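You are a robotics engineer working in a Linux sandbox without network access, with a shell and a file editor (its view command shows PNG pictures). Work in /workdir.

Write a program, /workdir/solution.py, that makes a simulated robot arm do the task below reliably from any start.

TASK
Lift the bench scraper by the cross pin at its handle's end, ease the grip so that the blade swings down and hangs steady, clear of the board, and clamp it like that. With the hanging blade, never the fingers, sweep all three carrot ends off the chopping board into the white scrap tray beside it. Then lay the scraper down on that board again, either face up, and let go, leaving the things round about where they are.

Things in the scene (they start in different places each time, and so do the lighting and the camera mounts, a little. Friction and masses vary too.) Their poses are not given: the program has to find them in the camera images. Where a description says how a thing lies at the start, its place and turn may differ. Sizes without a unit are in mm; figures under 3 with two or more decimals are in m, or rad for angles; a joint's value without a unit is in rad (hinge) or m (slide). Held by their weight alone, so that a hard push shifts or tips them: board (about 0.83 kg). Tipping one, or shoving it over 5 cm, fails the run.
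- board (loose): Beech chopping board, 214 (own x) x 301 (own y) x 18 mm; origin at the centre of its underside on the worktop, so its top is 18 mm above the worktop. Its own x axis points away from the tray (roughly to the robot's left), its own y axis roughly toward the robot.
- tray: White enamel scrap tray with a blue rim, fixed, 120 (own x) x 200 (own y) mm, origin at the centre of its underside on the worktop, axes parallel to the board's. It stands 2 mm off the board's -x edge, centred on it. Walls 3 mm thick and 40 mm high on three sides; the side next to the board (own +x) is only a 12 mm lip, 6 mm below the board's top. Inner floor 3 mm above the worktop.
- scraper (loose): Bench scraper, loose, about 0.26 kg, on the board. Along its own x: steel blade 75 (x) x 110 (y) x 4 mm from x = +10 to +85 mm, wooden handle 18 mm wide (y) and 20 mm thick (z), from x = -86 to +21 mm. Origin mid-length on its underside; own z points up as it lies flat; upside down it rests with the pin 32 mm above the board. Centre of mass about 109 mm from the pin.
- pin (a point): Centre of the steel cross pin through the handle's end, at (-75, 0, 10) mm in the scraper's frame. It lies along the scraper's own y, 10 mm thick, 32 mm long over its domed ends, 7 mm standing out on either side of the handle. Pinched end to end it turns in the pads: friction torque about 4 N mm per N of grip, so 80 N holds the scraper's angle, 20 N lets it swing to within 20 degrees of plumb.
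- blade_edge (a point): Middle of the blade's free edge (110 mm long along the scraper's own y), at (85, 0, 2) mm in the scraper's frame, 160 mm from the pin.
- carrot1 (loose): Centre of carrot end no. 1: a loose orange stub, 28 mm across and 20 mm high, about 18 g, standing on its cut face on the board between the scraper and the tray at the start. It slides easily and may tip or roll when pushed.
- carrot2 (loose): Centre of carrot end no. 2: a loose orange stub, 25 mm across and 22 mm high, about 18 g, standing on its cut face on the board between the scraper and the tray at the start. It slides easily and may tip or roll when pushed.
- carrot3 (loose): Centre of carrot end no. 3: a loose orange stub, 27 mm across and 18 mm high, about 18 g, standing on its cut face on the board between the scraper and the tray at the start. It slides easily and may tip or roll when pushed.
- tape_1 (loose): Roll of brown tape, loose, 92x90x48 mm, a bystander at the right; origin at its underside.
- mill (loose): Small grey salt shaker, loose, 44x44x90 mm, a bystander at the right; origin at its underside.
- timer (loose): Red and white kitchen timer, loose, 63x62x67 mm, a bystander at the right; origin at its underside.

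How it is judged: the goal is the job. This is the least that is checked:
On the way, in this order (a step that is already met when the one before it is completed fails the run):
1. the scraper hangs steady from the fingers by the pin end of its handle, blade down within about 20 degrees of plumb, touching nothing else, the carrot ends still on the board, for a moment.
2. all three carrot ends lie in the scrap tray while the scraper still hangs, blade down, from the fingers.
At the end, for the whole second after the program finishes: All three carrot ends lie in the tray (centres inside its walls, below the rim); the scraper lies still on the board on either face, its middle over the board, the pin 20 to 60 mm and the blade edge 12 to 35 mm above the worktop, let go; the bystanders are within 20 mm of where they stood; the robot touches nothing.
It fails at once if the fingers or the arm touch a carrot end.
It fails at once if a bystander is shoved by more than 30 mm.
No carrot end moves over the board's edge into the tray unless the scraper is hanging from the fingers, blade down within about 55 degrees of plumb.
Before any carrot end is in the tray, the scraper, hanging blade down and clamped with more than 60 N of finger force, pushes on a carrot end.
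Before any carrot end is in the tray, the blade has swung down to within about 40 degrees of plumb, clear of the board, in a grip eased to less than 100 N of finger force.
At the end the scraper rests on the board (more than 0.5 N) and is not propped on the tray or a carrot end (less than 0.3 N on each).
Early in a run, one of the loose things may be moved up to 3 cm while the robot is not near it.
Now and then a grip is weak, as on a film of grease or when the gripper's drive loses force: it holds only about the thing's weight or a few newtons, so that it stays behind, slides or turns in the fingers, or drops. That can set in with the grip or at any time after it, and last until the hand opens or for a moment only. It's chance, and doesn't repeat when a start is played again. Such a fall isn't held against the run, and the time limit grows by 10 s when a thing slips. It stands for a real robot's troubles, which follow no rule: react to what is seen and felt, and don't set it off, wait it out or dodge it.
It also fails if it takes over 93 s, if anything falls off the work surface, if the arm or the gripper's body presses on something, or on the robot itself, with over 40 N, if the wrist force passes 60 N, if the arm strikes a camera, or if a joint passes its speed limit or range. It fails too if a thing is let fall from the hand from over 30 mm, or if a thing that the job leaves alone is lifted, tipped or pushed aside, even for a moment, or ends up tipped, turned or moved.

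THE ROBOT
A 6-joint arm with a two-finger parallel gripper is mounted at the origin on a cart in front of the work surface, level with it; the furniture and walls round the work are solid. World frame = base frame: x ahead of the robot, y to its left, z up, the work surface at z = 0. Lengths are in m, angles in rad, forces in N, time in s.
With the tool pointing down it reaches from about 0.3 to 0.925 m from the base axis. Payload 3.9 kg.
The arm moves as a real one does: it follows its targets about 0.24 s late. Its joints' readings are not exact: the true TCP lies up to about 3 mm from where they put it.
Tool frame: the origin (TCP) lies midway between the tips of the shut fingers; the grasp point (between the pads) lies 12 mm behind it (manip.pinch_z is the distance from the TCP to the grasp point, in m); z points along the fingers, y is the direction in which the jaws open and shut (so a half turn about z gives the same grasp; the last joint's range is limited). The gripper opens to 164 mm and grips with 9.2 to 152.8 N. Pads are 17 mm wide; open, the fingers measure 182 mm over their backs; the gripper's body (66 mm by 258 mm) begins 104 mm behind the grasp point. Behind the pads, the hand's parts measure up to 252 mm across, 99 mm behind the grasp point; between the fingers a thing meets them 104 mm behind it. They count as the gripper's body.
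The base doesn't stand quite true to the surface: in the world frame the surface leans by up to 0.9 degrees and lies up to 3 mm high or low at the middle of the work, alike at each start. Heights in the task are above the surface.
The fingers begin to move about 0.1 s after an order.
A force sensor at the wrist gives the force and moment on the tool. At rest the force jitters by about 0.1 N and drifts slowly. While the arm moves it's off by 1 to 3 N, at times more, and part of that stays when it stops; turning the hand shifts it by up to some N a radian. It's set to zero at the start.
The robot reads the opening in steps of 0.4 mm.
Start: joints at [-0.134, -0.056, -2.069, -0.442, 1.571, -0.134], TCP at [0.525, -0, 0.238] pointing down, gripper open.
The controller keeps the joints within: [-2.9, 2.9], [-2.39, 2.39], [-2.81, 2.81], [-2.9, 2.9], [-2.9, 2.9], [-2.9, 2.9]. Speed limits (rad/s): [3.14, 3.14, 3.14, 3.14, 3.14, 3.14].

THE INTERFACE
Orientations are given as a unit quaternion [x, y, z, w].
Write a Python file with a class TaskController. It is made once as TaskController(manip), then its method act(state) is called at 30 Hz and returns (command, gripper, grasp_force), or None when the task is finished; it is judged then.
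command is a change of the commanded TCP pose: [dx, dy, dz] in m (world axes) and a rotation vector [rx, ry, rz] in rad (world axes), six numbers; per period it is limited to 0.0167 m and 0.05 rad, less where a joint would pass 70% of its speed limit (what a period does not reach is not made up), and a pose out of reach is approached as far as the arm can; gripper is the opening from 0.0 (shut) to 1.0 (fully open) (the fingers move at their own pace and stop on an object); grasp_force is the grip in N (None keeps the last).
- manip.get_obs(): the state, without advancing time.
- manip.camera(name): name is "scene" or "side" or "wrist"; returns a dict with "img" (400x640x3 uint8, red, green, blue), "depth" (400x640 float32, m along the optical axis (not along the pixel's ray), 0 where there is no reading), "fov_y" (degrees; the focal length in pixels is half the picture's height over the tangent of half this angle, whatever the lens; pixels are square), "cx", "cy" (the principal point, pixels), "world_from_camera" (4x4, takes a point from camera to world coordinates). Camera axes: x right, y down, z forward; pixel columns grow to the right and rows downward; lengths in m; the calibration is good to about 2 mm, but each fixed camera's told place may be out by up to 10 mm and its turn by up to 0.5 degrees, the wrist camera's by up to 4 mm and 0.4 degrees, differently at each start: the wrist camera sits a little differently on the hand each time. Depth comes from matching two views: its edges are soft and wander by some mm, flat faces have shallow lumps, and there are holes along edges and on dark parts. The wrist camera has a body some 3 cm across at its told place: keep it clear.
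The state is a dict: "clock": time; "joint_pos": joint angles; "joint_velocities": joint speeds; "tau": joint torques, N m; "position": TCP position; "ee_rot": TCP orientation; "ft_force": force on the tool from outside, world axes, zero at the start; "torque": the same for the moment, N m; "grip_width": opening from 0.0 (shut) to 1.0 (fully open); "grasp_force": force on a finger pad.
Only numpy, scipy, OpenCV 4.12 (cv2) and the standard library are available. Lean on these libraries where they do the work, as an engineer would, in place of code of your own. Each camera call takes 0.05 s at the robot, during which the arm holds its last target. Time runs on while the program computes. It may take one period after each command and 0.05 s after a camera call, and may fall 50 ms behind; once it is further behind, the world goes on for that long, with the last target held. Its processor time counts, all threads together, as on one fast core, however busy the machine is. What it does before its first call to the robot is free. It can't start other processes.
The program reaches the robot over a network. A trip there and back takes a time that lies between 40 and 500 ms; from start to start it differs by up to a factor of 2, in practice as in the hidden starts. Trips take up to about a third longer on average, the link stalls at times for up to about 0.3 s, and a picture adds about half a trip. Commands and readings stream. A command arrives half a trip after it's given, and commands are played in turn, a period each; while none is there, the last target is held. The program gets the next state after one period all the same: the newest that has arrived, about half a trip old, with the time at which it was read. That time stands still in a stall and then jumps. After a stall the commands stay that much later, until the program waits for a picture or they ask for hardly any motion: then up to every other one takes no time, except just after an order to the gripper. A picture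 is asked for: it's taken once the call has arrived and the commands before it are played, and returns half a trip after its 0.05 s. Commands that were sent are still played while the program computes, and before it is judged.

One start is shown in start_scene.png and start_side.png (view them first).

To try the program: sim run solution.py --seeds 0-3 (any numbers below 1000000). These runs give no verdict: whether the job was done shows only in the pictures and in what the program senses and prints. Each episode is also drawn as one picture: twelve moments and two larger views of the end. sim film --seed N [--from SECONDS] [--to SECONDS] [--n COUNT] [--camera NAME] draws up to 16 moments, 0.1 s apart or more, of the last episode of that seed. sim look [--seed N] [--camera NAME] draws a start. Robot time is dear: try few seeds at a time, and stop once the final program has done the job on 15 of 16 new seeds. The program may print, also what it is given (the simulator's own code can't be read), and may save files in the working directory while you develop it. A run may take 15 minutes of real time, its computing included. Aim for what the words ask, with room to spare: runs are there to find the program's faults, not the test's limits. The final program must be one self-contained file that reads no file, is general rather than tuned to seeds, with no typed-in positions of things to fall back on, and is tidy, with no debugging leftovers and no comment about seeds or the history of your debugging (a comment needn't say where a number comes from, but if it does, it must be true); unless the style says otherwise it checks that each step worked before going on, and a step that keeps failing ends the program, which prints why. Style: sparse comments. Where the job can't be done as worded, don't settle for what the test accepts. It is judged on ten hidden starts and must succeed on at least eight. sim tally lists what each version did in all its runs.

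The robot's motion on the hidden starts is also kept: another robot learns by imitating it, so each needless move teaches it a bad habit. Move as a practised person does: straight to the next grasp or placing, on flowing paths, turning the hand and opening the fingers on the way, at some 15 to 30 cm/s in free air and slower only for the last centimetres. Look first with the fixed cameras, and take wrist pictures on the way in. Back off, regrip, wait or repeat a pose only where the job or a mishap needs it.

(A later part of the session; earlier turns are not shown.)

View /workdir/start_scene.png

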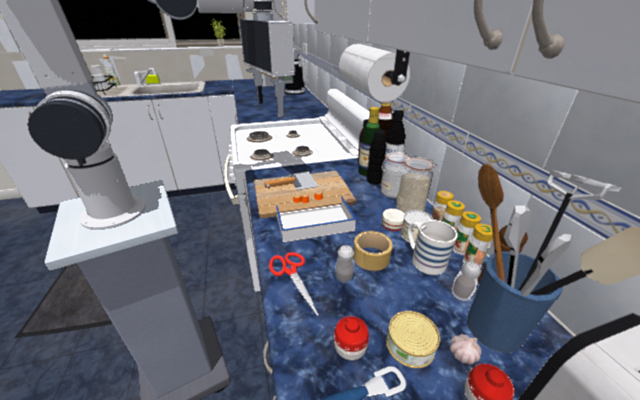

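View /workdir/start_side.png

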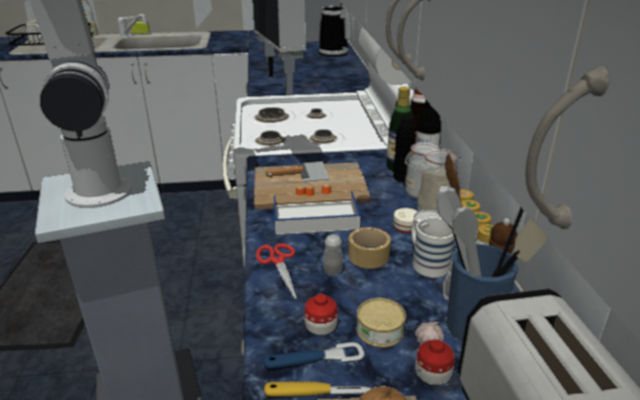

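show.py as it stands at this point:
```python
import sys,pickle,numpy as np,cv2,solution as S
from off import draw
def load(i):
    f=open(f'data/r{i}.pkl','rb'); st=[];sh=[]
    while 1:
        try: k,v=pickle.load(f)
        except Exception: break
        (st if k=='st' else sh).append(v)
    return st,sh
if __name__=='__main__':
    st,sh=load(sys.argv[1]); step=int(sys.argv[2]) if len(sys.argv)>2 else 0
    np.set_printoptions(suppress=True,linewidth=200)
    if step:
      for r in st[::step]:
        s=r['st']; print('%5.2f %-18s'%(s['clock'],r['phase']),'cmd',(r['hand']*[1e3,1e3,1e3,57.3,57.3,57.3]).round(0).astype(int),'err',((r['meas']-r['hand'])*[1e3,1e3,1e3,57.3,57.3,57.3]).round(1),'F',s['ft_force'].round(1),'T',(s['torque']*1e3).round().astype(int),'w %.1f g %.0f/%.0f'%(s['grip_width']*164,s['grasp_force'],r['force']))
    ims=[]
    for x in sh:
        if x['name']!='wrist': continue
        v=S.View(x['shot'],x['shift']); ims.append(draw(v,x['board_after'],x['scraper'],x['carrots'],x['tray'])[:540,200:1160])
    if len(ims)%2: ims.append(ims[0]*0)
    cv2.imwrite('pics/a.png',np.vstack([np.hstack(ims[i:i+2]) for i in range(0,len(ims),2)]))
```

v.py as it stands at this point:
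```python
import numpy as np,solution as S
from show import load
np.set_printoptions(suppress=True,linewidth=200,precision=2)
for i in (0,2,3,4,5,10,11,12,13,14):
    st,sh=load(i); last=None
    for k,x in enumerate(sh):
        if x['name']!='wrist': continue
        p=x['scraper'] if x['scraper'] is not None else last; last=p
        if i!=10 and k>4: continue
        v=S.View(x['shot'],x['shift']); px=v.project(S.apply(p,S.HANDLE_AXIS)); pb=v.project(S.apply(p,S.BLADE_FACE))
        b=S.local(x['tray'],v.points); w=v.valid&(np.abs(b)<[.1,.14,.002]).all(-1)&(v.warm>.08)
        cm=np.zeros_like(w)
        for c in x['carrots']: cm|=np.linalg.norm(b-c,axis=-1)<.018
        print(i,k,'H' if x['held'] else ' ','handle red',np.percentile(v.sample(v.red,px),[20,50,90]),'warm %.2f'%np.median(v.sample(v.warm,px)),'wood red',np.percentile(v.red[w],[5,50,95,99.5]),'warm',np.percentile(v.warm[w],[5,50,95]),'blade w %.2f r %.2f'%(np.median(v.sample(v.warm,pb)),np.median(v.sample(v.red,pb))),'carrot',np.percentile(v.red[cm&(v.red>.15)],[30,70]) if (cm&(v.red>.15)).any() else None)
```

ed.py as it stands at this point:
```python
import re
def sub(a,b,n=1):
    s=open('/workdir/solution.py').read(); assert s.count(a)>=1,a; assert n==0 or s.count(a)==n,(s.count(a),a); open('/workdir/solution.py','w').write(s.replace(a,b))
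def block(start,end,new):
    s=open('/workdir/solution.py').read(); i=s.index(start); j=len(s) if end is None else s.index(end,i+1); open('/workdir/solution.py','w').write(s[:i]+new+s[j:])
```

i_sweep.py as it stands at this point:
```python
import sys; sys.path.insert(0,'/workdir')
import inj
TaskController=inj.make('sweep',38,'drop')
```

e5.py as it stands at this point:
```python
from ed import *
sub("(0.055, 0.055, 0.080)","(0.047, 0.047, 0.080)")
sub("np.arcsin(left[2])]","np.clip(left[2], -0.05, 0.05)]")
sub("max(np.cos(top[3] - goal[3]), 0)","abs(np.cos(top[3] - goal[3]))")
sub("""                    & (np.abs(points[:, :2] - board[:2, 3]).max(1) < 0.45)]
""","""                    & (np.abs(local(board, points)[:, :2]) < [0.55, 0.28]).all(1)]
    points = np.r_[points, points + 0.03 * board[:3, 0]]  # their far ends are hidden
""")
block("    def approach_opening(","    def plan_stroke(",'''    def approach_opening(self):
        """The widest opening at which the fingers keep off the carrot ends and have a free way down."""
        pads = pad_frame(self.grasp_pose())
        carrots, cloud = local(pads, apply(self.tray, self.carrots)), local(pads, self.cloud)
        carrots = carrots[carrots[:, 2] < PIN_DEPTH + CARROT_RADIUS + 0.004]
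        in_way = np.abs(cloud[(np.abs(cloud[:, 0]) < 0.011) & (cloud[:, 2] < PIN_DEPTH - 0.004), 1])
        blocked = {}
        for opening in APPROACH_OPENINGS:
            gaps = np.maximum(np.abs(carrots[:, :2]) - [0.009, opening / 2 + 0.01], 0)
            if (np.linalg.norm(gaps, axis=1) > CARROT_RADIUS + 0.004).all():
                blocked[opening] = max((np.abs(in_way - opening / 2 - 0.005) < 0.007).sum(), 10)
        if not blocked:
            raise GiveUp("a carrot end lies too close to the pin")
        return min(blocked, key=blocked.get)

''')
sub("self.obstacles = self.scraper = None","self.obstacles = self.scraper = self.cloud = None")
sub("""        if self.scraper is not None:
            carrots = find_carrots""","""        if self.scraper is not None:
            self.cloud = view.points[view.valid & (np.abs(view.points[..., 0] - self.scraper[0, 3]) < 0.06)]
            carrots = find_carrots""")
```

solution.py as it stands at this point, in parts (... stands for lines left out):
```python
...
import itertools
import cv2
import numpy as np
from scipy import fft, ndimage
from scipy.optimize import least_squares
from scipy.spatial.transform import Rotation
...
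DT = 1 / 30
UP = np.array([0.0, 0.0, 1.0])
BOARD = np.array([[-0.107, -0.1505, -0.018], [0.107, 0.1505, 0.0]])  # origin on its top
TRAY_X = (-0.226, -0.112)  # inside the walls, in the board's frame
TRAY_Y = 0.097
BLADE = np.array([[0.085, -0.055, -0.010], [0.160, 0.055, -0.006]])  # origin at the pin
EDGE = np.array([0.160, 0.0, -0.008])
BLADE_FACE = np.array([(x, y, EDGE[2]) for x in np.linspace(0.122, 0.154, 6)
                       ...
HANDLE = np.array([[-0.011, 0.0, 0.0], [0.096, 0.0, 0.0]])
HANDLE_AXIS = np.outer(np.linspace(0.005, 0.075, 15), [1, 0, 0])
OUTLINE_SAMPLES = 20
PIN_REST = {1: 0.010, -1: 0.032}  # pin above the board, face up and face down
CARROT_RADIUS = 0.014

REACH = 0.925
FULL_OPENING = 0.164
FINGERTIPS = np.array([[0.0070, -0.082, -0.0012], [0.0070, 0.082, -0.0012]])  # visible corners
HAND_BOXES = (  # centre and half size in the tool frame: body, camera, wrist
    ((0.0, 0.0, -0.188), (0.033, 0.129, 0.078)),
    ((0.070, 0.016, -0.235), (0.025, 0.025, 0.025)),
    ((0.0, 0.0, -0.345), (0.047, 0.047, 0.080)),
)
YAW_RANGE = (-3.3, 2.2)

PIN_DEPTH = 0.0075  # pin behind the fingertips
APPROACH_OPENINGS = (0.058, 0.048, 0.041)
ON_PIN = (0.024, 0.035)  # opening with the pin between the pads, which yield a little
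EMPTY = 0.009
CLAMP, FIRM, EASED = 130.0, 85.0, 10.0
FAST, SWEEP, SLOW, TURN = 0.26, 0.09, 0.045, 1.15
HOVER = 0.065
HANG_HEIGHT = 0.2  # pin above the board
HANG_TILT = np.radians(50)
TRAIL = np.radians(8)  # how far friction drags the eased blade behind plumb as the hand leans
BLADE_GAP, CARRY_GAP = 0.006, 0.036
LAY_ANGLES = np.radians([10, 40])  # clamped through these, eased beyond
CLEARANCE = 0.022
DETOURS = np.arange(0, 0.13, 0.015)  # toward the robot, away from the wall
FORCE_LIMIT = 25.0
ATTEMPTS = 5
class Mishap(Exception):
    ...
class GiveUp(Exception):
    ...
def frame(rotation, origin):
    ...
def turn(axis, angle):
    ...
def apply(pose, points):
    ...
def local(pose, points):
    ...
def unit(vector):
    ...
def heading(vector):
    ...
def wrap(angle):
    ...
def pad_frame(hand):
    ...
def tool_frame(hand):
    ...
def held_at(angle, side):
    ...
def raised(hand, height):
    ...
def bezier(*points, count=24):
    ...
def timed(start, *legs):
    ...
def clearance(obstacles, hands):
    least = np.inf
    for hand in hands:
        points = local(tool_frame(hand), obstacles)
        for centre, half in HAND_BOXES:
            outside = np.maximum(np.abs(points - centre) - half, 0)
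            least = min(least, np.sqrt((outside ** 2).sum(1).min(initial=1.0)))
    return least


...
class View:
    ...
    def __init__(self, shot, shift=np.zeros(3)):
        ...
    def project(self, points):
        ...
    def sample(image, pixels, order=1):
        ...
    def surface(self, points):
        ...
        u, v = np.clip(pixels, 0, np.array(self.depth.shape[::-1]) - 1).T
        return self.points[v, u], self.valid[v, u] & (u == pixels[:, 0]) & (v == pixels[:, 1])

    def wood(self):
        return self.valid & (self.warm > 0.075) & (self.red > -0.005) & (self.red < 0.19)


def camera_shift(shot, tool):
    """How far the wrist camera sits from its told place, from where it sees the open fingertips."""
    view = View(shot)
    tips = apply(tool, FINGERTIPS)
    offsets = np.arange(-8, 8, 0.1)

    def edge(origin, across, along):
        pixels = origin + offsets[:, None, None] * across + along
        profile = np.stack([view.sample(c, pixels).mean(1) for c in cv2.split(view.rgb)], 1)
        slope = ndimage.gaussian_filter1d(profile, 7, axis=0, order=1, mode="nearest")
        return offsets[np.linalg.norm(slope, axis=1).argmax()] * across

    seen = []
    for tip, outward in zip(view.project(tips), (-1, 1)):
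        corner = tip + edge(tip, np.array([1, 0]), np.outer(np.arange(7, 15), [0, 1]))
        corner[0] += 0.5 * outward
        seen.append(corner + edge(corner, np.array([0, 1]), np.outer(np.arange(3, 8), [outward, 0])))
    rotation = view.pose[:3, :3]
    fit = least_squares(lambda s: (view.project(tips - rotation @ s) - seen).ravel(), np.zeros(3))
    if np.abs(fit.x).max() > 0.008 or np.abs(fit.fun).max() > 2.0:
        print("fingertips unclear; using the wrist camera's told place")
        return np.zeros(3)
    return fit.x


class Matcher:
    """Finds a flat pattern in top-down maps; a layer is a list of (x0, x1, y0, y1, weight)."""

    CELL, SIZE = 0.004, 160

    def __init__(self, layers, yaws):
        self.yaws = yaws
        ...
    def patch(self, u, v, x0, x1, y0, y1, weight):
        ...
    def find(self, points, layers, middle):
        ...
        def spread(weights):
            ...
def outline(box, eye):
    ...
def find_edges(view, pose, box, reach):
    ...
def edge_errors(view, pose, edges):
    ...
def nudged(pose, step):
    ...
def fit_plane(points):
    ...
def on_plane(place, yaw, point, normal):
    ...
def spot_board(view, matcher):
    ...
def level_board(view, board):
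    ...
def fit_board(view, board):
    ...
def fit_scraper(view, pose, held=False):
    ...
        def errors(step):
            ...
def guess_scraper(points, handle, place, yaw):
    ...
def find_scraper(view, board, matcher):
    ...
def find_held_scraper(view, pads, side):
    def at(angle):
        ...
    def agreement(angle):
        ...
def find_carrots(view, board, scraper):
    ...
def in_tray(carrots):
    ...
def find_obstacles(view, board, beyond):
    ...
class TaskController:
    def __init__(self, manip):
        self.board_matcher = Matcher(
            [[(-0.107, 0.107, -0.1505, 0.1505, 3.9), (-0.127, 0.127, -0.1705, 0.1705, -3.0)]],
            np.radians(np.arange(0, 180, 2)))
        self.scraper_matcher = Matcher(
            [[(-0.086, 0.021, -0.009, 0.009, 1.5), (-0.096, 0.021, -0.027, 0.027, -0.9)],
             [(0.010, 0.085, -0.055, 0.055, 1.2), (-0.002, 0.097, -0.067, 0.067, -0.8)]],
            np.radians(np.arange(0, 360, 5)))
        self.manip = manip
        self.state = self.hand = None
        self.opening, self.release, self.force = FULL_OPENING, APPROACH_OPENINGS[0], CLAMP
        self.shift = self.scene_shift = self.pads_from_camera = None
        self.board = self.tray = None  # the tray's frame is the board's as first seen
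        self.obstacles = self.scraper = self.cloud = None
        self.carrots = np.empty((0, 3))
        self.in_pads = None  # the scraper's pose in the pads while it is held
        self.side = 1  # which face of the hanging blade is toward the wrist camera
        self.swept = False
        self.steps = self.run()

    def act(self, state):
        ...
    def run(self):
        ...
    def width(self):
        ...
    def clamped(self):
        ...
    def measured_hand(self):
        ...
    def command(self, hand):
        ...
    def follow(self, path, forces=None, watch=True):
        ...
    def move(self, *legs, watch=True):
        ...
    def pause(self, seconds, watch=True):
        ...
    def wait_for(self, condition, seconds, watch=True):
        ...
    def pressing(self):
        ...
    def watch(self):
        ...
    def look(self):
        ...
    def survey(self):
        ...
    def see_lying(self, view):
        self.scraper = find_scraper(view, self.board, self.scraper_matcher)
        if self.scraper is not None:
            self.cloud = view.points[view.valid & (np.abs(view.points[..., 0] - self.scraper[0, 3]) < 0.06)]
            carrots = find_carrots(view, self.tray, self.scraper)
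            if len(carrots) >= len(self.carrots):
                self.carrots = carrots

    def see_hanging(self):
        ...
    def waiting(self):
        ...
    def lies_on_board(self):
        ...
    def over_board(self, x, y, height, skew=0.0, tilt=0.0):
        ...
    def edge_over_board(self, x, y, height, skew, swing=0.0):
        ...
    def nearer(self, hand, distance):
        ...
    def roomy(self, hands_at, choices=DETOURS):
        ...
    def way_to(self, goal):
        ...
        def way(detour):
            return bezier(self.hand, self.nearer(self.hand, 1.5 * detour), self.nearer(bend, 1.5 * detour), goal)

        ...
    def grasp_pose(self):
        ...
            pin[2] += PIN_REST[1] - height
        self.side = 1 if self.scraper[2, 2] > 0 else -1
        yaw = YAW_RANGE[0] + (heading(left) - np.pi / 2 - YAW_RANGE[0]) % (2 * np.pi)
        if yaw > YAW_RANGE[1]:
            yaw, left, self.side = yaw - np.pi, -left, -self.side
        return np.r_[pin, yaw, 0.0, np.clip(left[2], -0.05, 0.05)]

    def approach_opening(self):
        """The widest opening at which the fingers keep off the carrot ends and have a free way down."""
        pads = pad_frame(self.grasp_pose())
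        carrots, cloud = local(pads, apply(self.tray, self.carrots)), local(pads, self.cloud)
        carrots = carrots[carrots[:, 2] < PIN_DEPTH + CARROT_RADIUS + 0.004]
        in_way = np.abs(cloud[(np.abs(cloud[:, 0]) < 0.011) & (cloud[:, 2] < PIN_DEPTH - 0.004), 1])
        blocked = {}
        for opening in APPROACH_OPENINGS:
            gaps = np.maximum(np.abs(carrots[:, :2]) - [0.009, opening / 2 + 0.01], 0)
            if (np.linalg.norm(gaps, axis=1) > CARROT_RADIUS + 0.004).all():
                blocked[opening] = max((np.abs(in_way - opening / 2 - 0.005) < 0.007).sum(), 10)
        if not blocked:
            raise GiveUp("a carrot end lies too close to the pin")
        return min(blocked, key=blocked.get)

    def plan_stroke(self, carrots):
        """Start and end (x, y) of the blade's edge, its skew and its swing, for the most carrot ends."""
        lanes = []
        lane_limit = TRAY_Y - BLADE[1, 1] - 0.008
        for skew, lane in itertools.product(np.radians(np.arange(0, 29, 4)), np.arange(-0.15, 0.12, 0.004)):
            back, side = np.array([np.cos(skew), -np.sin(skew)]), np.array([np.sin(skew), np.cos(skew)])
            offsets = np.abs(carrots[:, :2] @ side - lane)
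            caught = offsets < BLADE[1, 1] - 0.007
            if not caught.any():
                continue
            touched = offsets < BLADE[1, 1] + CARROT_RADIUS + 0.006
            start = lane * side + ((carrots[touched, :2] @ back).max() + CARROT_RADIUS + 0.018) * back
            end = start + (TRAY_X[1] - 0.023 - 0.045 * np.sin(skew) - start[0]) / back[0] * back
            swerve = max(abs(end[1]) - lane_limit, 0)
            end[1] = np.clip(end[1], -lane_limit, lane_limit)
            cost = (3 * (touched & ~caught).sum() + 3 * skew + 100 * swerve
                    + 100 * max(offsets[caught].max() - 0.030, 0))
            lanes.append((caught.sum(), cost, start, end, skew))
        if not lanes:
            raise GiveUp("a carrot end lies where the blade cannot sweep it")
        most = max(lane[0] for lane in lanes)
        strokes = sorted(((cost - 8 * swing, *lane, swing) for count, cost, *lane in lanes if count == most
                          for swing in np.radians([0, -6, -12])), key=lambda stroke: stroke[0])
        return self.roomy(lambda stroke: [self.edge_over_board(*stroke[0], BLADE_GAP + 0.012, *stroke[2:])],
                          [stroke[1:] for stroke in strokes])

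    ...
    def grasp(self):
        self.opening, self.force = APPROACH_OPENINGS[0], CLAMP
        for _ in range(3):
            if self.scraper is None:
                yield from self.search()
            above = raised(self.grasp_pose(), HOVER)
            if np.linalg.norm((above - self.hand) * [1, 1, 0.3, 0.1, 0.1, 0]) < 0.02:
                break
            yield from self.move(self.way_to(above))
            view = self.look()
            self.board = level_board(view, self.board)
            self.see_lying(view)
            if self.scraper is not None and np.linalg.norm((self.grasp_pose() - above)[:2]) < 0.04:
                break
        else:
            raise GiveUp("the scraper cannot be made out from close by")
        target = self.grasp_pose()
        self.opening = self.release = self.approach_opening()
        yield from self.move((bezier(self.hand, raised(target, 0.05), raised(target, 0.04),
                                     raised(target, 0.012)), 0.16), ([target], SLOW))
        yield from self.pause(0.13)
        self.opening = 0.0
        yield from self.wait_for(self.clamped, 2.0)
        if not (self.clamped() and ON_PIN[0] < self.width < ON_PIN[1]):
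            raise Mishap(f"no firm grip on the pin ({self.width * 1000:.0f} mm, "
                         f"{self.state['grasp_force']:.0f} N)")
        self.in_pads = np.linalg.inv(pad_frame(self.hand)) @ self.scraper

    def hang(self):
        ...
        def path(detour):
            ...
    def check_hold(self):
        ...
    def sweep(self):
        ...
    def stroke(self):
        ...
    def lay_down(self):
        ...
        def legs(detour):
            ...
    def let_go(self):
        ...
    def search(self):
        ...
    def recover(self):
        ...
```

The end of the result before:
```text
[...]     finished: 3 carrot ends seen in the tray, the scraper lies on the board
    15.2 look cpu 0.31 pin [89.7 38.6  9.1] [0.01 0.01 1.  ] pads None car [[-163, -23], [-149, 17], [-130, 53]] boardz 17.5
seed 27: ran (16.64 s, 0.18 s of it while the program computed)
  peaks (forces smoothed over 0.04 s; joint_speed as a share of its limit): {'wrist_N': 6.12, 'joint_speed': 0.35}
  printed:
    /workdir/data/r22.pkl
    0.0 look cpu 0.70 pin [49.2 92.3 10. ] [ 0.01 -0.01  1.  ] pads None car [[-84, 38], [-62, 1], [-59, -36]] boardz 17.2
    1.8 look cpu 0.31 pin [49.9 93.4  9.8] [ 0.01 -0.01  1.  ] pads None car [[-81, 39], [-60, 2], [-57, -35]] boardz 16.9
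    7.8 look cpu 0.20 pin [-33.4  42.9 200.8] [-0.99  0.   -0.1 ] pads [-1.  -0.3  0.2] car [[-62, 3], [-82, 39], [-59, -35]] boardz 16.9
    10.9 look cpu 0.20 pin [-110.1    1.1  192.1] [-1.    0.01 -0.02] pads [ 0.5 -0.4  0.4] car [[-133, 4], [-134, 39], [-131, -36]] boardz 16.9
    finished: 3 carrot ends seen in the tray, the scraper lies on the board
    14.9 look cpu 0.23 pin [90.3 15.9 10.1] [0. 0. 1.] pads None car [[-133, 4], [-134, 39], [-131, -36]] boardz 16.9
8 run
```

```bash
cd /workdir; python3 show.py 16 3 | awk '$1>2.5&&$1<5.5' | cut -c1-200; cat > v.py <<'E'
from show import *
ims=[]
for i in range(15,23):
    st,sh=load(i); print(i,(sh[1]['shift']*1e3).round(1))
st,sh=load(16)
x=sh[1]; v=S.View(x['shot'],x['shift']); a=draw(v,x['board_after'],x['scraper'],x['carrots'])
for u,w in v.project(S.apply(S.tool_frame(x['hand']),S.FINGERTIPS)): cv2.circle(a,(int(2*u),int(2*w)),2,(0,255,255),-1)
x=sh[2]; b=draw(S.View(x['shot'],x['shift']),x['board_after'],x['scraper'],x['carrots'])
st,sh=load(20); c=[draw(S.View(x['shot'],x['shift']),x['board_after'],x['scraper'],x['carrots'])[:540,200:1160] for x in sh[2:4]]
cv2.imwrite('pics/a.png',np.vstack([np.hstack([a[:540,200:1160],b[:540,200:1160]]),np.hstack(c)]))
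E
python3 v.py
```

View /workdir/pics/a.png

```text
 2.52 grasp/move         cmd [ 459 -147   95    2    0    0] err [ 0.7  0.3  4.1 -0.  -0.1  0.1] F [-0.4  0.3  0. ] T [-30  18  -7] w 58.1 g 0/130
 2.62 grasp/move         cmd [ 459 -147   86    2    0    0] err [ 0.9  0.3 12.7 -0.  -0.1  0.4] F [-0.5  0.5 -0. ] T [-18  14  -2] w 58.1 g 0/130
 2.73 grasp/move         cmd [ 459 -148   71    2    0    0] err [ 1.1  0.5 27.3 -0.  -0.1  0.8] F [-0.2  0.2  0.1] T [-27   1  -2] w 58.1 g 0/130
 2.82 grasp/move         cmd [ 459 -148   56    2    0    0] err [ 1.2  0.5 42.2 -0.1 -0.1  0.9] F [0.1 0.8 0.6] T [-15  11 -12] w 49.7 g 0/130
 2.92 grasp/move         cmd [ 459 -148   45    2    0    0] err [ 1.3  0.4 51.4 -0.  -0.1  0.9] F [0.5 0.4 1.6] T [-35  10 -13] w 42.2 g 0/130
 3.02 grasp/move         cmd [ 459 -148   38    2    0    0] err [ 1.1 -0.1 51.4 -0.  -0.1  0.7] F [ 0.1 -0.1  0.5] T [-26   6   6] w 41.0 g 0/130
 3.12 grasp/move         cmd [ 459 -148   34    2    0    0] err [ 1.  -0.3 45.5 -0.  -0.1  0.4] F [0.4 0.4 1.8] T [-2  5 -4] w 41.0 g 0/130
 3.22 grasp/move         cmd [ 459 -148   32    2    0    0] err [ 0.8 -0.5 35.  -0.  -0.1  0.2] F [-0.7 -0.3  0.3] T [ 8  8 -4] w 41.0 g 0/130
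 3.31 grasp/move         cmd [ 459 -148   32    2    0    0] err [ 0.5 -0.4 24.2 -0.  -0.   0.2] F [ 0.1  0.5 -0.1] T [ 9 14 -2] w 41.0 g 0/130
 3.42 grasp/pause        cmd [ 459 -148   32    2    0    0] err [ 0.2 -0.4 14.1 -0.  -0.   0.1] F [-0.  -1.  -0.6] T [ 7 -7 12] w 41.0 g 0/130
 3.52 grasp/wait_for     cmd [ 459 -148   32    2    0    0] err [ 0.1 -0.3  7.3 -0.  -0.   0.1] F [-0.1 -0.3 -0.6] T [16 15 -9] w 41.0 g 0/130
 3.62 grasp/wait_for     cmd [ 459 -148   32    2    0    0] err [ 0.1 -0.3  3.8 -0.  -0.   0. ] F [ 0.  0. -0.] T [15 12  9] w 41.0 g 0/130
 3.70 grasp/wait_for     cmd [ 459 -148   32    2    0    0] err [ 0.1 -0.2  2.1 -0.  -0.   0. ] F [0.2 0.1 0.3] T [15  3 13] w 41.0 g 0/130
 3.80 grasp/wait_for     cmd [ 459 -148   32    2    0    0] err [ 0.2 -0.2  1.1 -0.  -0.   0. ] F [ 0.2 -0.   0.4] T [1 8 8] w 41.0 g 0/130
 3.90 grasp/wait_for     cmd [ 459 -148   32    2    0    0] err [ 0.2 -0.1  0.6  0.  -0.  -0. ] F [-0.5 -0.2  0.4] T [17 11 -6] w 37.0 g 0/130
 4.02 hang/follow        cmd [ 459 -148   32    2    0    0] err [ 0.4 -0.2  0.5  0.  -0.1 -0. ] F [-1.3  0.1  4.5] T [ 71 375   8] w 25.1 g 121/130
 4.12 recover/move       cmd [ 459 -148   33    2    0    0] err [ 2.7 -1.6  1.9 -0.  -0.5 -0.3] F [-11.5   3.7  47.8] T [1074 3207   -2] w 16.7 g 248/130
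 4.22 recover/move       cmd [ 459 -148   36    2    0    0] err [ 2.2 -1.3 -1.3 -0.  -0.4 -0.2] F [-11.5   4.1  46.5] T [1105 3242  -10] w 16.7 g 265/130
 4.32 recover/move       cmd [ 460 -148   40    2    0   -1] err [ 1.5 -0.9 -5.4 -0.  -0.3 -0.2] F [-11.2   3.6  46.1] T [ 982 3105    8] w 16.7 g 262/130
 4.42 recover/move       cmd [ 460 -148   42    2    0   -1] err [ 1.3 -0.8 -6.7 -0.  -0.2 -0.2] F [-6.1  1.7 35. ] T [ 442 1779    5] w 16.7 g 261/130
 4.50 recover/pause      cmd [ 460 -148   42    2    0   -1] err [ 1.1 -0.7 -6.6 -0.  -0.2 -0.1] F [ 4.8 -1.2 18.2] T [ -313 -1124   -27] w 16.7 g 259/130
 4.62 recover/pause      cmd [ 460 -148   42    2    0   -1] err [-0.8  0.3 -6.5 -0.   0.1  0. ] F [ 0.9  0.4 -1.5] T [ 53  -5 -13] w 16.7 g 256/130
 4.72 recover/pause      cmd [ 460 -148   42    2    0   -1] err [-1.9  0.8 -5.2 -0.   0.3  0.1] F [-0.3  0.4 -2.1] T [ 27 222  -5] w 16.7 g 257/130
 4.81 recover/pause      cmd [ 460 -148   42    2    0   -1] err [-1.5  0.6 -3.1 -0.   0.2  0.1] F [ 0.4  0.4 -1.8] T [ 18 235  -1] w 16.7 g 256/130
 4.92 recover/pause      cmd [ 460 -148   42    2    0   -1] err [-0.7  0.2 -1.3 -0.   0.1  0. ] F [ 0.1  0.3 -1.7] T [ 20 235 -11] w 16.7 g 256/130
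 5.01 let_go/wait_for    cmd [ 460 -148   42    2    0   -1] err [-0.4  0.1 -0.7 -0.   0.  -0. ] F [ 0.   0.1 -2.1] T [ 26 238  -4] w 16.7 g 256/130
 5.11 let_go/wait_for    cmd [ 460 -148   42    2    0   -1] err [-0.2  0.  -0.3 -0.   0.  -0. ] F [ 0.   0.2 -2.2] T [ 14 240  -7] w 16.7 g 256/130
 5.21 let_go/wait_for    cmd [ 460 -148   42    2    0   -1] err [-0.1  0.  -0.1 -0.  -0.  -0. ] F [-0.2 -0.1 -1.9] T [ 13 243 -10] w 16.7 g 256/130
 5.32 let_go/wait_for    cmd [ 460 -148   42    2    0   -1] err [-0.  0.  0. -0. -0.  0.] F [-0.2  0.1 -1.2] T [156 209  88] w 17.1 g 57/130
 5.39 let_go/wait_for    cmd [ 460 -148   42    2    0   -1] err [ 0.3 -0.   0.3 -0.  -0.1 -0. ] F [-0.1 -0.1  0.5] T [  3   9 -16] w 23.5 g 0/130
15 [-1.9  1.9  1.4]
16 [ 0.9 -0.4 -2.5]
17 [-1.9 -1.1  3.9]
18 [-2.   0.3 -0.5]
19 [ 2.   4.3 -0.1]
20 [ 1.6 -1.5  1.2]
21 [-0.  -2.4  1.7]
22 [-4.2  1.8 -1. ]
```

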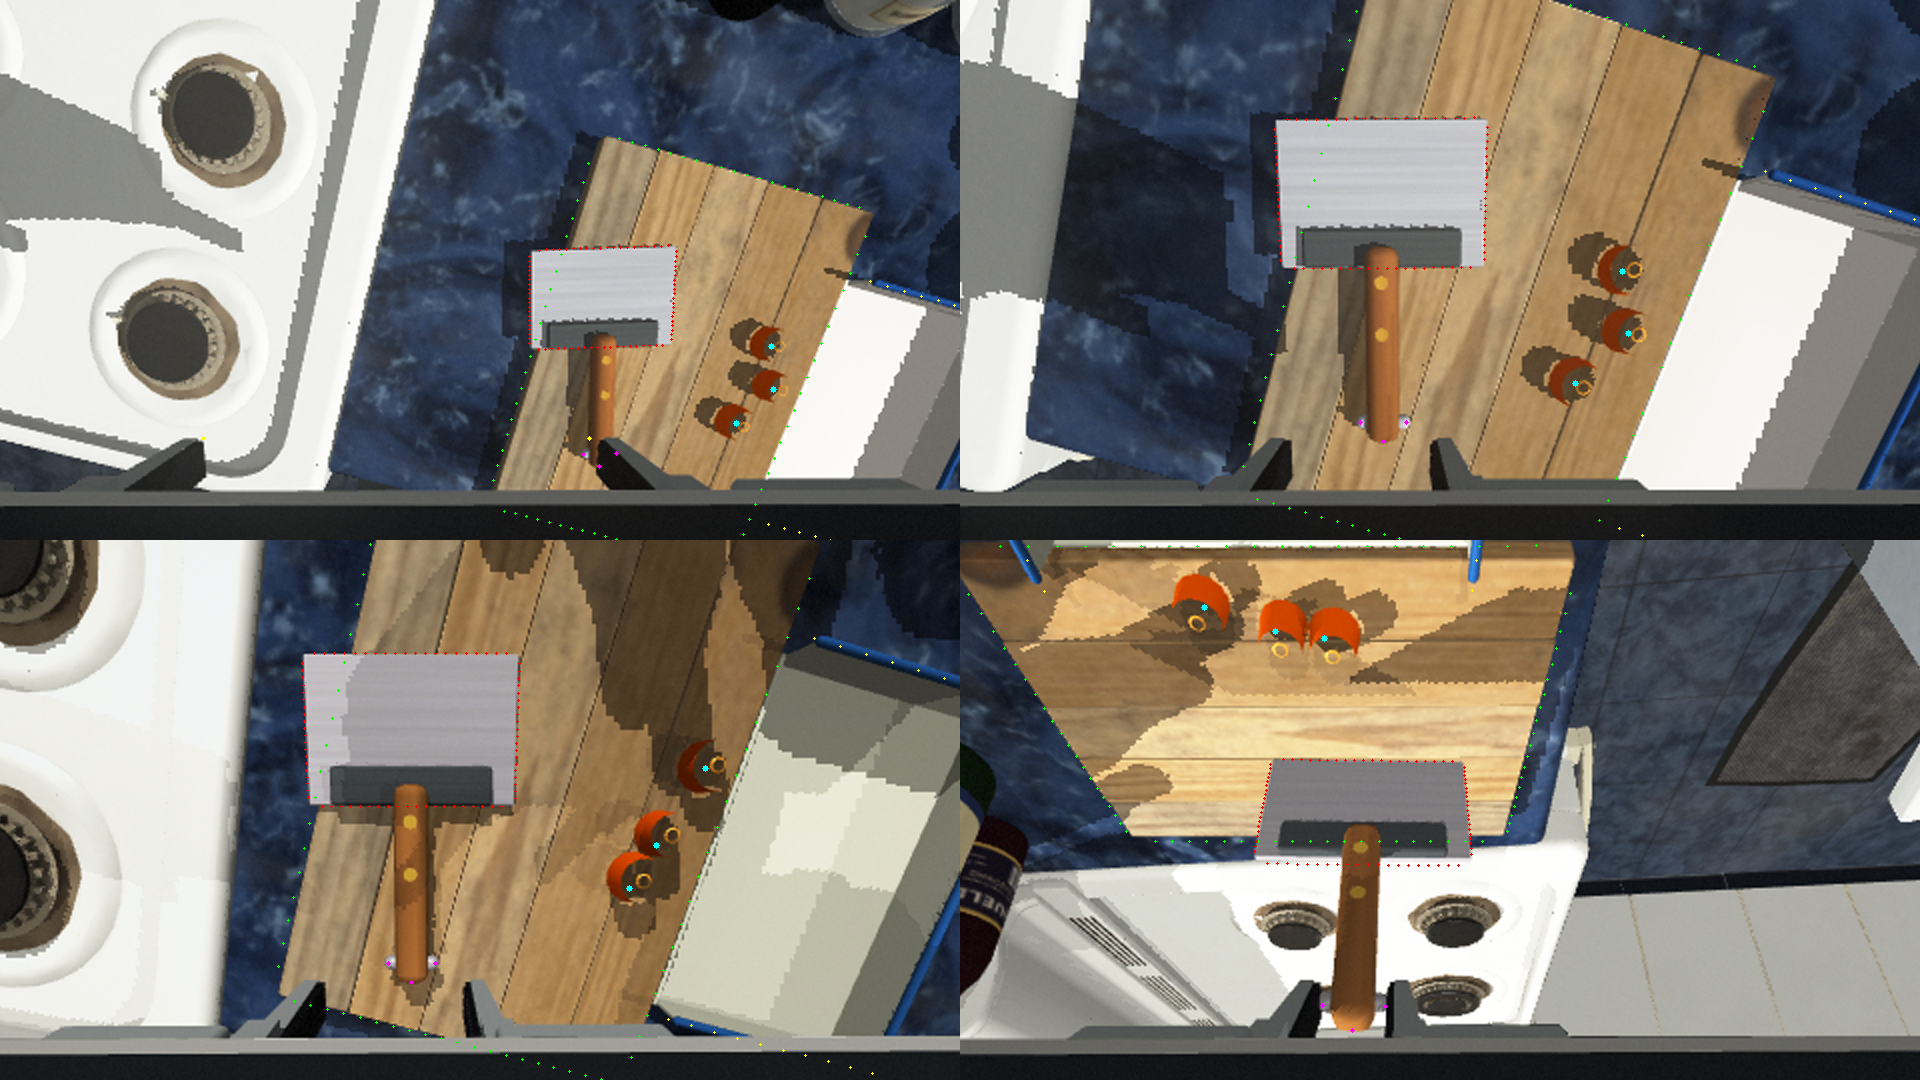

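```bash
cd /workdir; cat > v.py <<'E'
from show import *
from scipy import ndimage
acc=[]
for i in range(12):
    D=pickle.load(open(f'data/p{i}.pkl','rb')); st=D['st']
    tool=S.frame(S.Rotation.from_quat(st['ee_rot']).as_matrix(),st['position']); sh=S.camera_shift(D['wrist'],tool); v=S.View(D['wrist'],sh); t=v.project(S.apply(tool,S.FINGERTIPS))
    row=[]
    for tip in t:
        uu,vv=np.meshgrid(np.arange(-45,45,.125),np.arange(-10,35,.125)); row.append(np.stack([v.sample(c,np.stack([uu,vv],-1)+tip) for c in cv2.split(v.rgb)],-1))
    acc.append(row)
m=np.median(acc,0); out=[]
for k,s in enumerate((-1,1)):
    im=(255*(m[k][...,::-1]/255)**.55).astype(np.uint8).copy()
    segs=[((.005,.082,-.0012),(-.006,.082,-.0012)),((.007,.084,-.0012),(.007,.089,-.0012)),((.0085,.082,-.008),(.0085,.082,-.038)),((-.0085,.082,-.003),(-.0085,.082,-.012)),((.0085,.091,-.005),(.0085,.091,-.025))]
    for a,b in segs:
        for p in v.project(S.apply(tool,np.linspace(a,b,8)*[1,s,1]))-t[k]: cv2.circle(im,(int((p[0]+45)*8),int((p[1]+10)*8)),2,(0,0,255),-1)
    out.append(im)
cv2.imwrite('pics/a.png',np.hstack(out))
E
python3 v.py
```

View /workdir/pics/a.png

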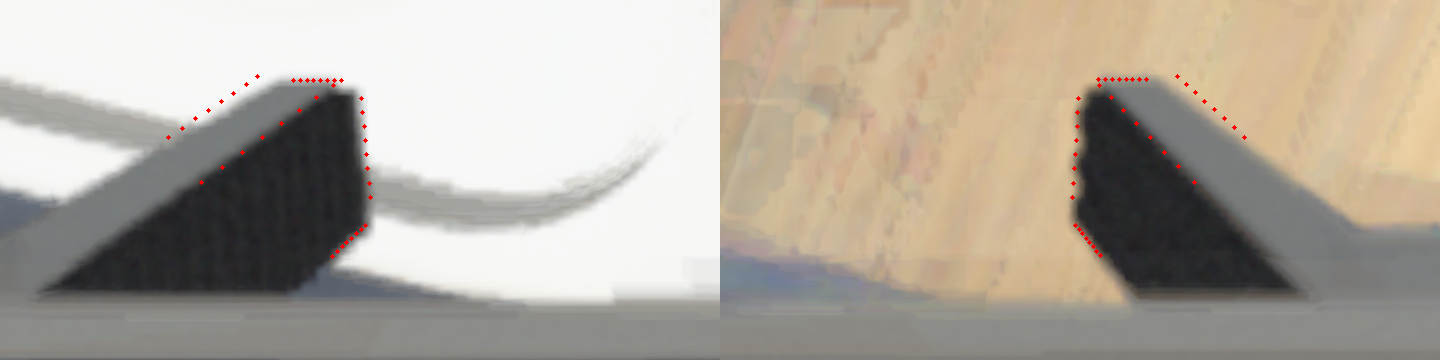

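```bash
cd /workdir; cat > e9.py <<'E'
from ed import *
block("FINGERTIPS =","HAND_BOXES",'''FINGERTIP = np.array([0.0070, 0.082, -0.0012])  # an open finger's visible corner, in the tool frame
FINGER_EDGES = np.array([
    [[0.0050, 0.082, -0.0012], [-0.0060, 0.082, -0.0012]],
    [[0.0070, 0.084, -0.0012], [0.0070, 0.089, -0.0012]],
    [[0.0082, 0.082, -0.0080], [0.0090, 0.082, -0.0380]],
    [[-0.0080, 0.082, -0.0030], [-0.0080, 0.082, -0.0120]],
    [[0.0070, 0.0897, -0.0050], [0.0075, 0.0905, -0.0250]],
])
''')
block("def camera_shift(","class Matcher:",'''def find_fingertip(view, tool, side):
    """The pixel of an open finger's corner: roughly from the whole outline, then from its two edges."""
    def colour(pixels):
        return np.stack([view.sample(channel, pixels) for channel in cv2.split(view.rgb)], -1)

    def to_edge(origin, across, along):
        offsets = np.arange(-4, 4.01, 0.1)
        profile = colour(origin + offsets[:, None, None] * across + along).mean(1)
        slope = np.linalg.norm(ndimage.gaussian_filter1d(profile, 7, axis=0, order=1, mode="nearest"), axis=1)
        return offsets[(slope * (np.abs(offsets) < 1.6)).argmax()] * across

    starts, ends = view.project(apply(tool, FINGER_EDGES * [1, side, 1])).transpose(1, 0, 2)
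    normals = 0.8 * unit(ends - starts)[:, ::-1] * [1, -1]
    shifts = np.array(list(itertools.product(np.arange(-7, 7.1, 0.5), repeat=2)))
    pixels = shifts[:, None, None] + np.linspace(starts, ends, 8)
    contrast = np.linalg.norm(np.log((colour(pixels + normals) + 15) / (colour(pixels - normals) + 15)), axis=-1)
    corner = view.project(apply(tool, FINGERTIP * [1, side, 1]))
    corner += shifts[np.sqrt(contrast).sum((1, 2)).argmax()]
    corner += to_edge(corner, np.array([1, 0]), np.outer(np.arange(7, 15), [0, 1])) + [0.5 * side, 0]
    return corner + to_edge(corner, np.array([0, 1]), np.outer(np.arange(3, 8), [side, 0]))


def camera_shift(shot, tool):
    """How far the wrist camera sits from its told place, from where it sees the open fingertips."""
    view = View(shot)
    tips = apply(tool, FINGERTIP * [[1, -1, 1], [1, 1, 1]])
    seen = [find_fingertip(view, tool, side) for side in (-1, 1)]
    rotation = view.pose[:3, :3]
    fit = least_squares(lambda s: (view.project(tips - rotation @ s) - seen).ravel(), np.zeros(3))
    if np.abs(fit.x).max() > 0.007 or np.abs(fit.fun).max() > 2.0:
        print("fingertips unclear; using the wrist camera's told place")
        return np.zeros(3)
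    return fit.x


''')
sub("ON_PIN = (0.024, 0.035)","ON_PIN = (0.0255, 0.035)")
sub("""        in_way = np.abs(cloud[(np.abs(cloud[:, 0]) < 0.011) & (cloud[:, 2] < PIN_DEPTH - 0.004), 1])
""","""        above_tips = (cloud[:, 2] < PIN_DEPTH - 0.004) & (cloud[:, 2] > -0.035)
        in_way = np.abs(cloud[above_tips & (np.abs(cloud[:, 0]) < 0.011), 1])
""")
sub("""            self.cloud = view.points[view.valid & (np.abs(view.points[..., 0] - self.scraper[0, 3]) < 0.06)]
""","""            near_pin = np.abs(view.points[..., 0] - self.scraper[0, 3]) < 0.06
            self.cloud = view.points[view.valid & view.open & near_pin]
""")
sub("""        target = self.grasp_pose()
""","""        target = raised(self.grasp_pose(), -self.deeper)
""")
sub("""        yield from self.wait_for(self.clamped, 2.0)
        if not (self.clamped() and ON_PIN[0] < self.width < ON_PIN[1]):
""","""        yield from self.wait_for(self.clamped, 2.0, watch=False)
        yield from self.pause(0.1, watch=False)
        if self.width < ON_PIN[0]:
            self.deeper = min(self.deeper + 0.002, 0.004)
        if not (self.clamped() and ON_PIN[0] < self.width < ON_PIN[1]):
""")
sub("        self.swept = False\n","        self.deeper = 0.0  # added reach after the fingers have missed the pin\n        self.swept = False\n")
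sub("""            return bezier(self.hand, self.nearer(self.hand, 1.5 * detour), self.nearer(bend, 1.5 * detour), goal)""","""            controls = [self.nearer(pose, 1.5 * detour) for pose in (self.hand, bend)]
            return bezier(self.hand, *controls, goal)""")
sub("""    contrast = np.linalg.norm(np.log((colour(pixels + normals) + 15) / (colour(pixels - normals) + 15)), axis=-1)
""","""    ratio = (colour(pixels + normals) + 15) / (colour(pixels - normals) + 15)
    contrast = np.linalg.norm(np.log(ratio), axis=-1)
""")
E
python3 e9.py; cat > v.py <<'E'
from show import *
import time
np.set_printoptions(suppress=True,linewidth=200)
c=S.TaskController(None); Z=[]
for i in range(1,23):
    st,sh=load(i); it=iter(sh)
    class M:
        def camera(s,n): return next(it)['shot']
    c.manip=M(); c.hand=None; c.state=st[0]['st']; c.carrots=np.empty((0,3)); c.survey()
    t=time.process_time(); S.camera_shift(sh[1]['shot'],S.tool_frame(c.hand)); t=time.process_time()-t
    v=c.look(); c.board=S.level_board(v,c.board); c.see_lying(v); Z.append(c.board[2,3])
    print(i,(sh[1]['shift']*1e3).round(1),(c.shift*1e3).round(1),'z %.1f'%(c.board[2,3]*1e3),c.approach_opening(),'%.2f'%t)
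for i in range(12):
    D=pickle.load(open(f'data/p{i}.pkl','rb')); st=D['st']
    print((S.camera_shift(D['wrist'],S.frame(S.Rotation.from_quat(st['ee_rot']).as_matrix(),st['position']))*1e3).round(1),end='')
E
python3 v.py
```

```text
1 [-0.4  0.   1.8] [-0.5  0.   1.7] z 17.8 0.058 0.08
2 [-2.2  4.1 -0.4] [-2.3  4.2  0.2] z 16.0 0.048 0.09
3 [-2.2 -0.   3.9] [-2.2 -0.   3.8] z 16.3 0.058 0.09
4 [-1.2  2.2 -2.4] [-1.3  2.2 -1.8] z 16.6 0.058 0.08
5 [-0.4  0.   1.8] [-0.5  0.   1.7] z 17.8 0.048 0.09
6 [-0.3 -0.1  1.6] [-0.3 -0.1  1.5] z 15.4 0.048 0.08
7 [-0.4  0.   1.8] [-0.5  0.   1.7] z 17.8 0.048 0.09
8 [-2.2  4.1 -0.4] [-2.3  4.2  0.2] z 16.0 0.041 0.08
9 [-1.2  2.2 -2.4] [-1.3  2.2 -1.8] z 16.6 0.048 0.10
10 [-3.1  1.2  2. ] [-3.1  1.2  2.1] z 16.9 0.048 0.10
11 [-0.3 -0.1  1.6] [-0.3 -0.1  1.5] z 15.4 0.048 0.09
12 [ 1.6 -0.8 -1.1] [ 1.6 -0.9 -1.4] z 16.6 0.048 0.09
13 [-3.1 -3.2 -0.9] [-3.2 -2.6 -1.2] z 15.7 0.058 0.09
14 [-0.5  1.4  3.8] [-0.6  1.4  4. ] z 17.0 0.058 0.09
15 [-1.9  1.9  1.4] [-2.  2.  2.] z 17.7 0.058 0.08
16 [ 0.9 -0.4 -2.5] [-1.4  0.4  2.9] z 17.0 0.041 0.08
17 [-1.9 -1.1  3.9] [-2.  -1.2  3.7] z 17.2 0.058 0.09
18 [-2.   0.3 -0.5] [-2.   0.3 -0.5] z 17.3 0.048 0.09
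19 [ 2.   4.3 -0.1] [1.9 4.4 0.6] z 15.4 0.041 0.08
20 [ 1.6 -1.5  1.2] [ 1.6 -1.5  1. ] z 17.9 0.048 0.06
21 [-0.  -2.4  1.7] [-0.2 -2.4  1.2] z 18.0 0.058 0.08
22 [-4.2  1.8 -1. ] [-4.3  1.8 -0.5] z 16.4 0.048 0.05
[-1.9 -1.7  1.6][-1.1  0.6  3.2][ 1.5 -1.   1.1][-2.2 -1.7 -0.4][-1.3  2.2 -1.8][-2.3  4.2  0.2][-2.2 -0.   3.8][-0.5  0.   1.7][ 1.5 -0.8 -1.2][-0.3 -0.1  1.6][-3.1  1.2  2.1][-3.2 -2.6 -1.2]
```

```bash
cd /workdir; cat > e10.py <<'E'
from ed import *
block("    def approach_opening(","    def plan_stroke(",'''    def approach_opening(self):
        """An opening that keeps the fingers off the carrot ends; narrow if the scraper lies awry."""
        carrots = local(pad_frame(self.grasp_pose()), apply(self.tray, self.carrots))
        carrots = carrots[carrots[:, 2] < PIN_DEPTH + CARROT_RADIUS + 0.004]
        for opening in (WIDE, NARROW) if self.lies_on_board() else (NARROW,):
            gaps = np.maximum(np.abs(carrots[:, :2]) - [0.009, opening / 2 + 0.01], 0)
            if (np.linalg.norm(gaps, axis=1) > CARROT_RADIUS + 0.004).all():
                return opening
        raise GiveUp("a carrot end lies too close to the pin")

''')
sub("APPROACH_OPENINGS = (0.058, 0.048, 0.041)","WIDE, NARROW = 0.056, 0.043  # openings on the way to the pin")
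sub("APPROACH_OPENINGS[0]","WIDE",0)
sub("self.obstacles = self.scraper = self.cloud = None","self.obstacles = self.scraper = None")
sub("""            near_pin = np.abs(view.points[..., 0] - self.scraper[0, 3]) < 0.06
            self.cloud = view.points[view.valid & view.open & near_pin]
""","")
E
python3 e10.py; sim run dev.py --seeds 20 | grep -v drawn; sim run i_sweep.py --seeds 9 | grep -v drawn
cat > moved.py <<'E'
import pickle,itertools,numpy as np,solution as S
bad=0;n=0;two=0;cl=[]
rng=np.random.default_rng(0)
for i in range(12):
    D=pickle.load(open(f'data/p{i}.pkl','rb'))
    class M:
        def camera(s,n): return D[n]
    c=S.TaskController(M()); c.state=dict(D['st']); c.survey(); base=c.carrots[np.argsort(c.carrots[:,1])]
    c.in_pads=S.held_at(np.radians(43-90),1)
    for k,d in ((0,(0,-.03)),(2,(0,.03)),(1,(.03,0)),(0,(.02,-.02)),(2,(.02,.02))):
        car=base.copy(); car[k,:2]+=d; n+=1; strokes=0; out=[]
        try:
          while len(car):
            s,e,sk,sw=c.plan_stroke(car); strokes+=1; side=np.array([np.sin(sk),np.cos(sk)]); off=(car[:,:2]-s)@side
            cl.append(min(S.clearance(c.obstacles,[c.edge_over_board(*p,.006,sk,sw)]) for p in(s,e)))
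            got=np.abs(off)<.0481; t=(car[got,0]+.115)/(s[0]-e[0]); yend=car[got,1]+t*(e[1]-s[1])
            out.append((round(np.degrees(sk)),round(np.degrees(sw)),(off*1e3).round().astype(int).tolist(),'ymax',round(np.abs(yend).max()*1e3),'clr',round(cl[-1]*1e3))); car=car[~got]
        except S.GiveUp as x: bad+=1; out.append(str(x))
        two+=strokes>1
        if i in(1,2,7) or strokes==0: print(i,k,d,out)
print(n,bad,two,min(cl))
E
python3 moved.py
```

```text
seed 20: ran (17.31 s, 0.18 s of it while the program computed)
  peaks (forces smoothed over 0.04 s; joint_speed as a share of its limit): {'wrist_N': 4.55, 'joint_speed': 0.38}
  printed:
    /workdir/data/r23.pkl
    0.0 look cpu 0.65 pin [36.  79.6 10.3] [0.   0.01 1.  ] pads None car [[-78, -5], [-61, 28], [-66, -37]] boardz 18.2
    2.0 look cpu 0.31 pin [35.4 80.4  9.7] [ 0.   -0.01  1.  ] pads None car [[-79, -6], [-61, 28], [-65, -36]] boardz 16.8
    8.4 look cpu 0.20 pin [-39.7  52.5 199.1] [-0.99 -0.   -0.12] pads [1.  0.2 0.3] car [[-63, 28], [-80, -7], [-68, -37]] boardz 16.8
    11.5 look cpu 0.18 pin [-107.9   -7.   193.3] [-1.   -0.01 -0.01] pads [ 1.5 -0.4  0.4] car [[-135, -6], [-134, 27], [-130, -38]] boardz 16.8
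    finished: 3 carrot ends seen in the tray, the scraper lies on the board
    15.5 look cpu 0.30 pin [90.2 22.9  9.6] [0.   0.01 1.  ] pads None car [[-135, -6], [-134, 27], [-130, -38]] boardz 16.8
1 run
seed 9: ran (31.77 s, 0.11 s of it while the program computed)
  peaks (forces smoothed over 0.04 s; joint_speed as a share of its limit): {'wrist_N': 5.93, 'joint_speed': 0.4}
  printed:
    /workdir/data/r24.pkl
    0.0 look cpu 0.65 pin [ 65.9 131.9   8.7] [ 0.02 -0.01  1.  ] pads None car [[-77, -34], [-69, 37], [-57, 3]] boardz 16.6
    1.9 look cpu 0.26 pin [ 66.1 132.9  10.7] [ 0.01 -0.    1.  ] pads None car [[-74, -31], [-65, 38], [-54, 6]] boardz 16.9
    7.9 look cpu 0.14 pin [-32.   27.2 201.1] [-0.99  0.01 -0.11] pads [-1.7 -0.2  0.5] car [[-70, 38], [-77, -33], [-59, 5]] boardz 16.9
    9.7 INJECT drop sweep/stroke
    10.7 s: the scraper slipped out of the fingers
    11.9 look cpu 0.20 pin [-229.2   14.3   30.7] [-0.15 -0.04 -0.99] pads None car [[-70, 38], [-77, -33], [-59, 5]] boardz 16.9
    15.7 look cpu 0.17 pin [-229.1   14.9   34.3] [-0.15 -0.03 -0.99] pads None car [[-70, 38], [-77, -33], [-59, 5]] boardz 16.2
    22.8 look cpu 0.22 pin [-33.4  54.6 201.5] [-0.98  0.    0.18] pads [-3.  -0.5  1.2] car [[-100, 11], [-116, 37], [-122, -33]] boardz 16.2
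    26.0 look cpu 0.18 pin [-90.7  -2.9 193.3] [-1.   -0.01  0.03] pads [-2.7 -0.5  1. ] car [[-130, -33], [-129, 40], [-127, 5]] boardz 16.2
    finished: 3 carrot ends seen in the tray, the scraper lies on the board
    29.8 look cpu 0.26 pin [87.3 26.3 31.8] [-0.23 -0.01 -0.97] pads None car [[-130, -33], [-129, 40], [-127, 5]] boardz 16.2
1 run
1 0 (0, -0.03) [(16, -6, [-47, 14, 47], 'ymax', 51, 'clr', 33)]
1 2 (0, 0.03) [(20, 0, [-46, -15, 47], 'ymax', 79, 'clr', 41)]
1 1 (0.03, 0) [(20, 0, [-34, 7, 31], 'ymax', 55, 'clr', 30)]
1 0 (0.02, -0.02) [(20, -6, [-38, 5, 39], 'ymax', 55, 'clr', 35)]
1 2 (0.02, 0.02) [(12, 0, [-47, -13, 44], 'ymax', 71, 'clr', 28)]
2 0 (0, -0.03) [(28, -6, [-43, 22, 45], 'ymax', 51, 'clr', 38)]
2 2 (0, 0.03) [(24, 0, [-45, -5, 47], 'ymax', 76, 'clr', 42)]
2 1 (0.03, 0) [(24, 0, [-33, 19, 32], 'ymax', 49, 'clr', 30)]
2 0 (0.02, -0.02) [(28, -6, [-33, 14, 37], 'ymax', 51, 'clr', 39)]
2 2 (0.02, 0.02) [(20, 0, [-46, -4, 48], 'ymax', 73, 'clr', 34)]
7 0 (0, -0.03) [(4, -6, [-81, -16, 26], 'ymax', 44, 'clr', 31), (16, -6, [-11], 'ymax', 52, 'clr', 32)]
7 2 (0, 0.03) [(12, -6, [-3, 29, 102], 'ymax', 26, 'clr', 32), (0, -6, [36], 'ymax', 70, 'clr', 30)]
7 1 (0.03, 0) [(12, -6, [-39, -1, 37], 'ymax', 52, 'clr', 37)]
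7 0 (0.02, -0.02) [(20, -6, [-42, -2, 44], 'ymax', 61, 'clr', 31)]
7 2 (0.02, 0.02) [(12, -6, [-3, 29, 97], 'ymax', 26, 'clr', 32), (4, -6, [27], 'ymax', 62, 'clr', 29)]
60 0 10 0.022200685660180033
```

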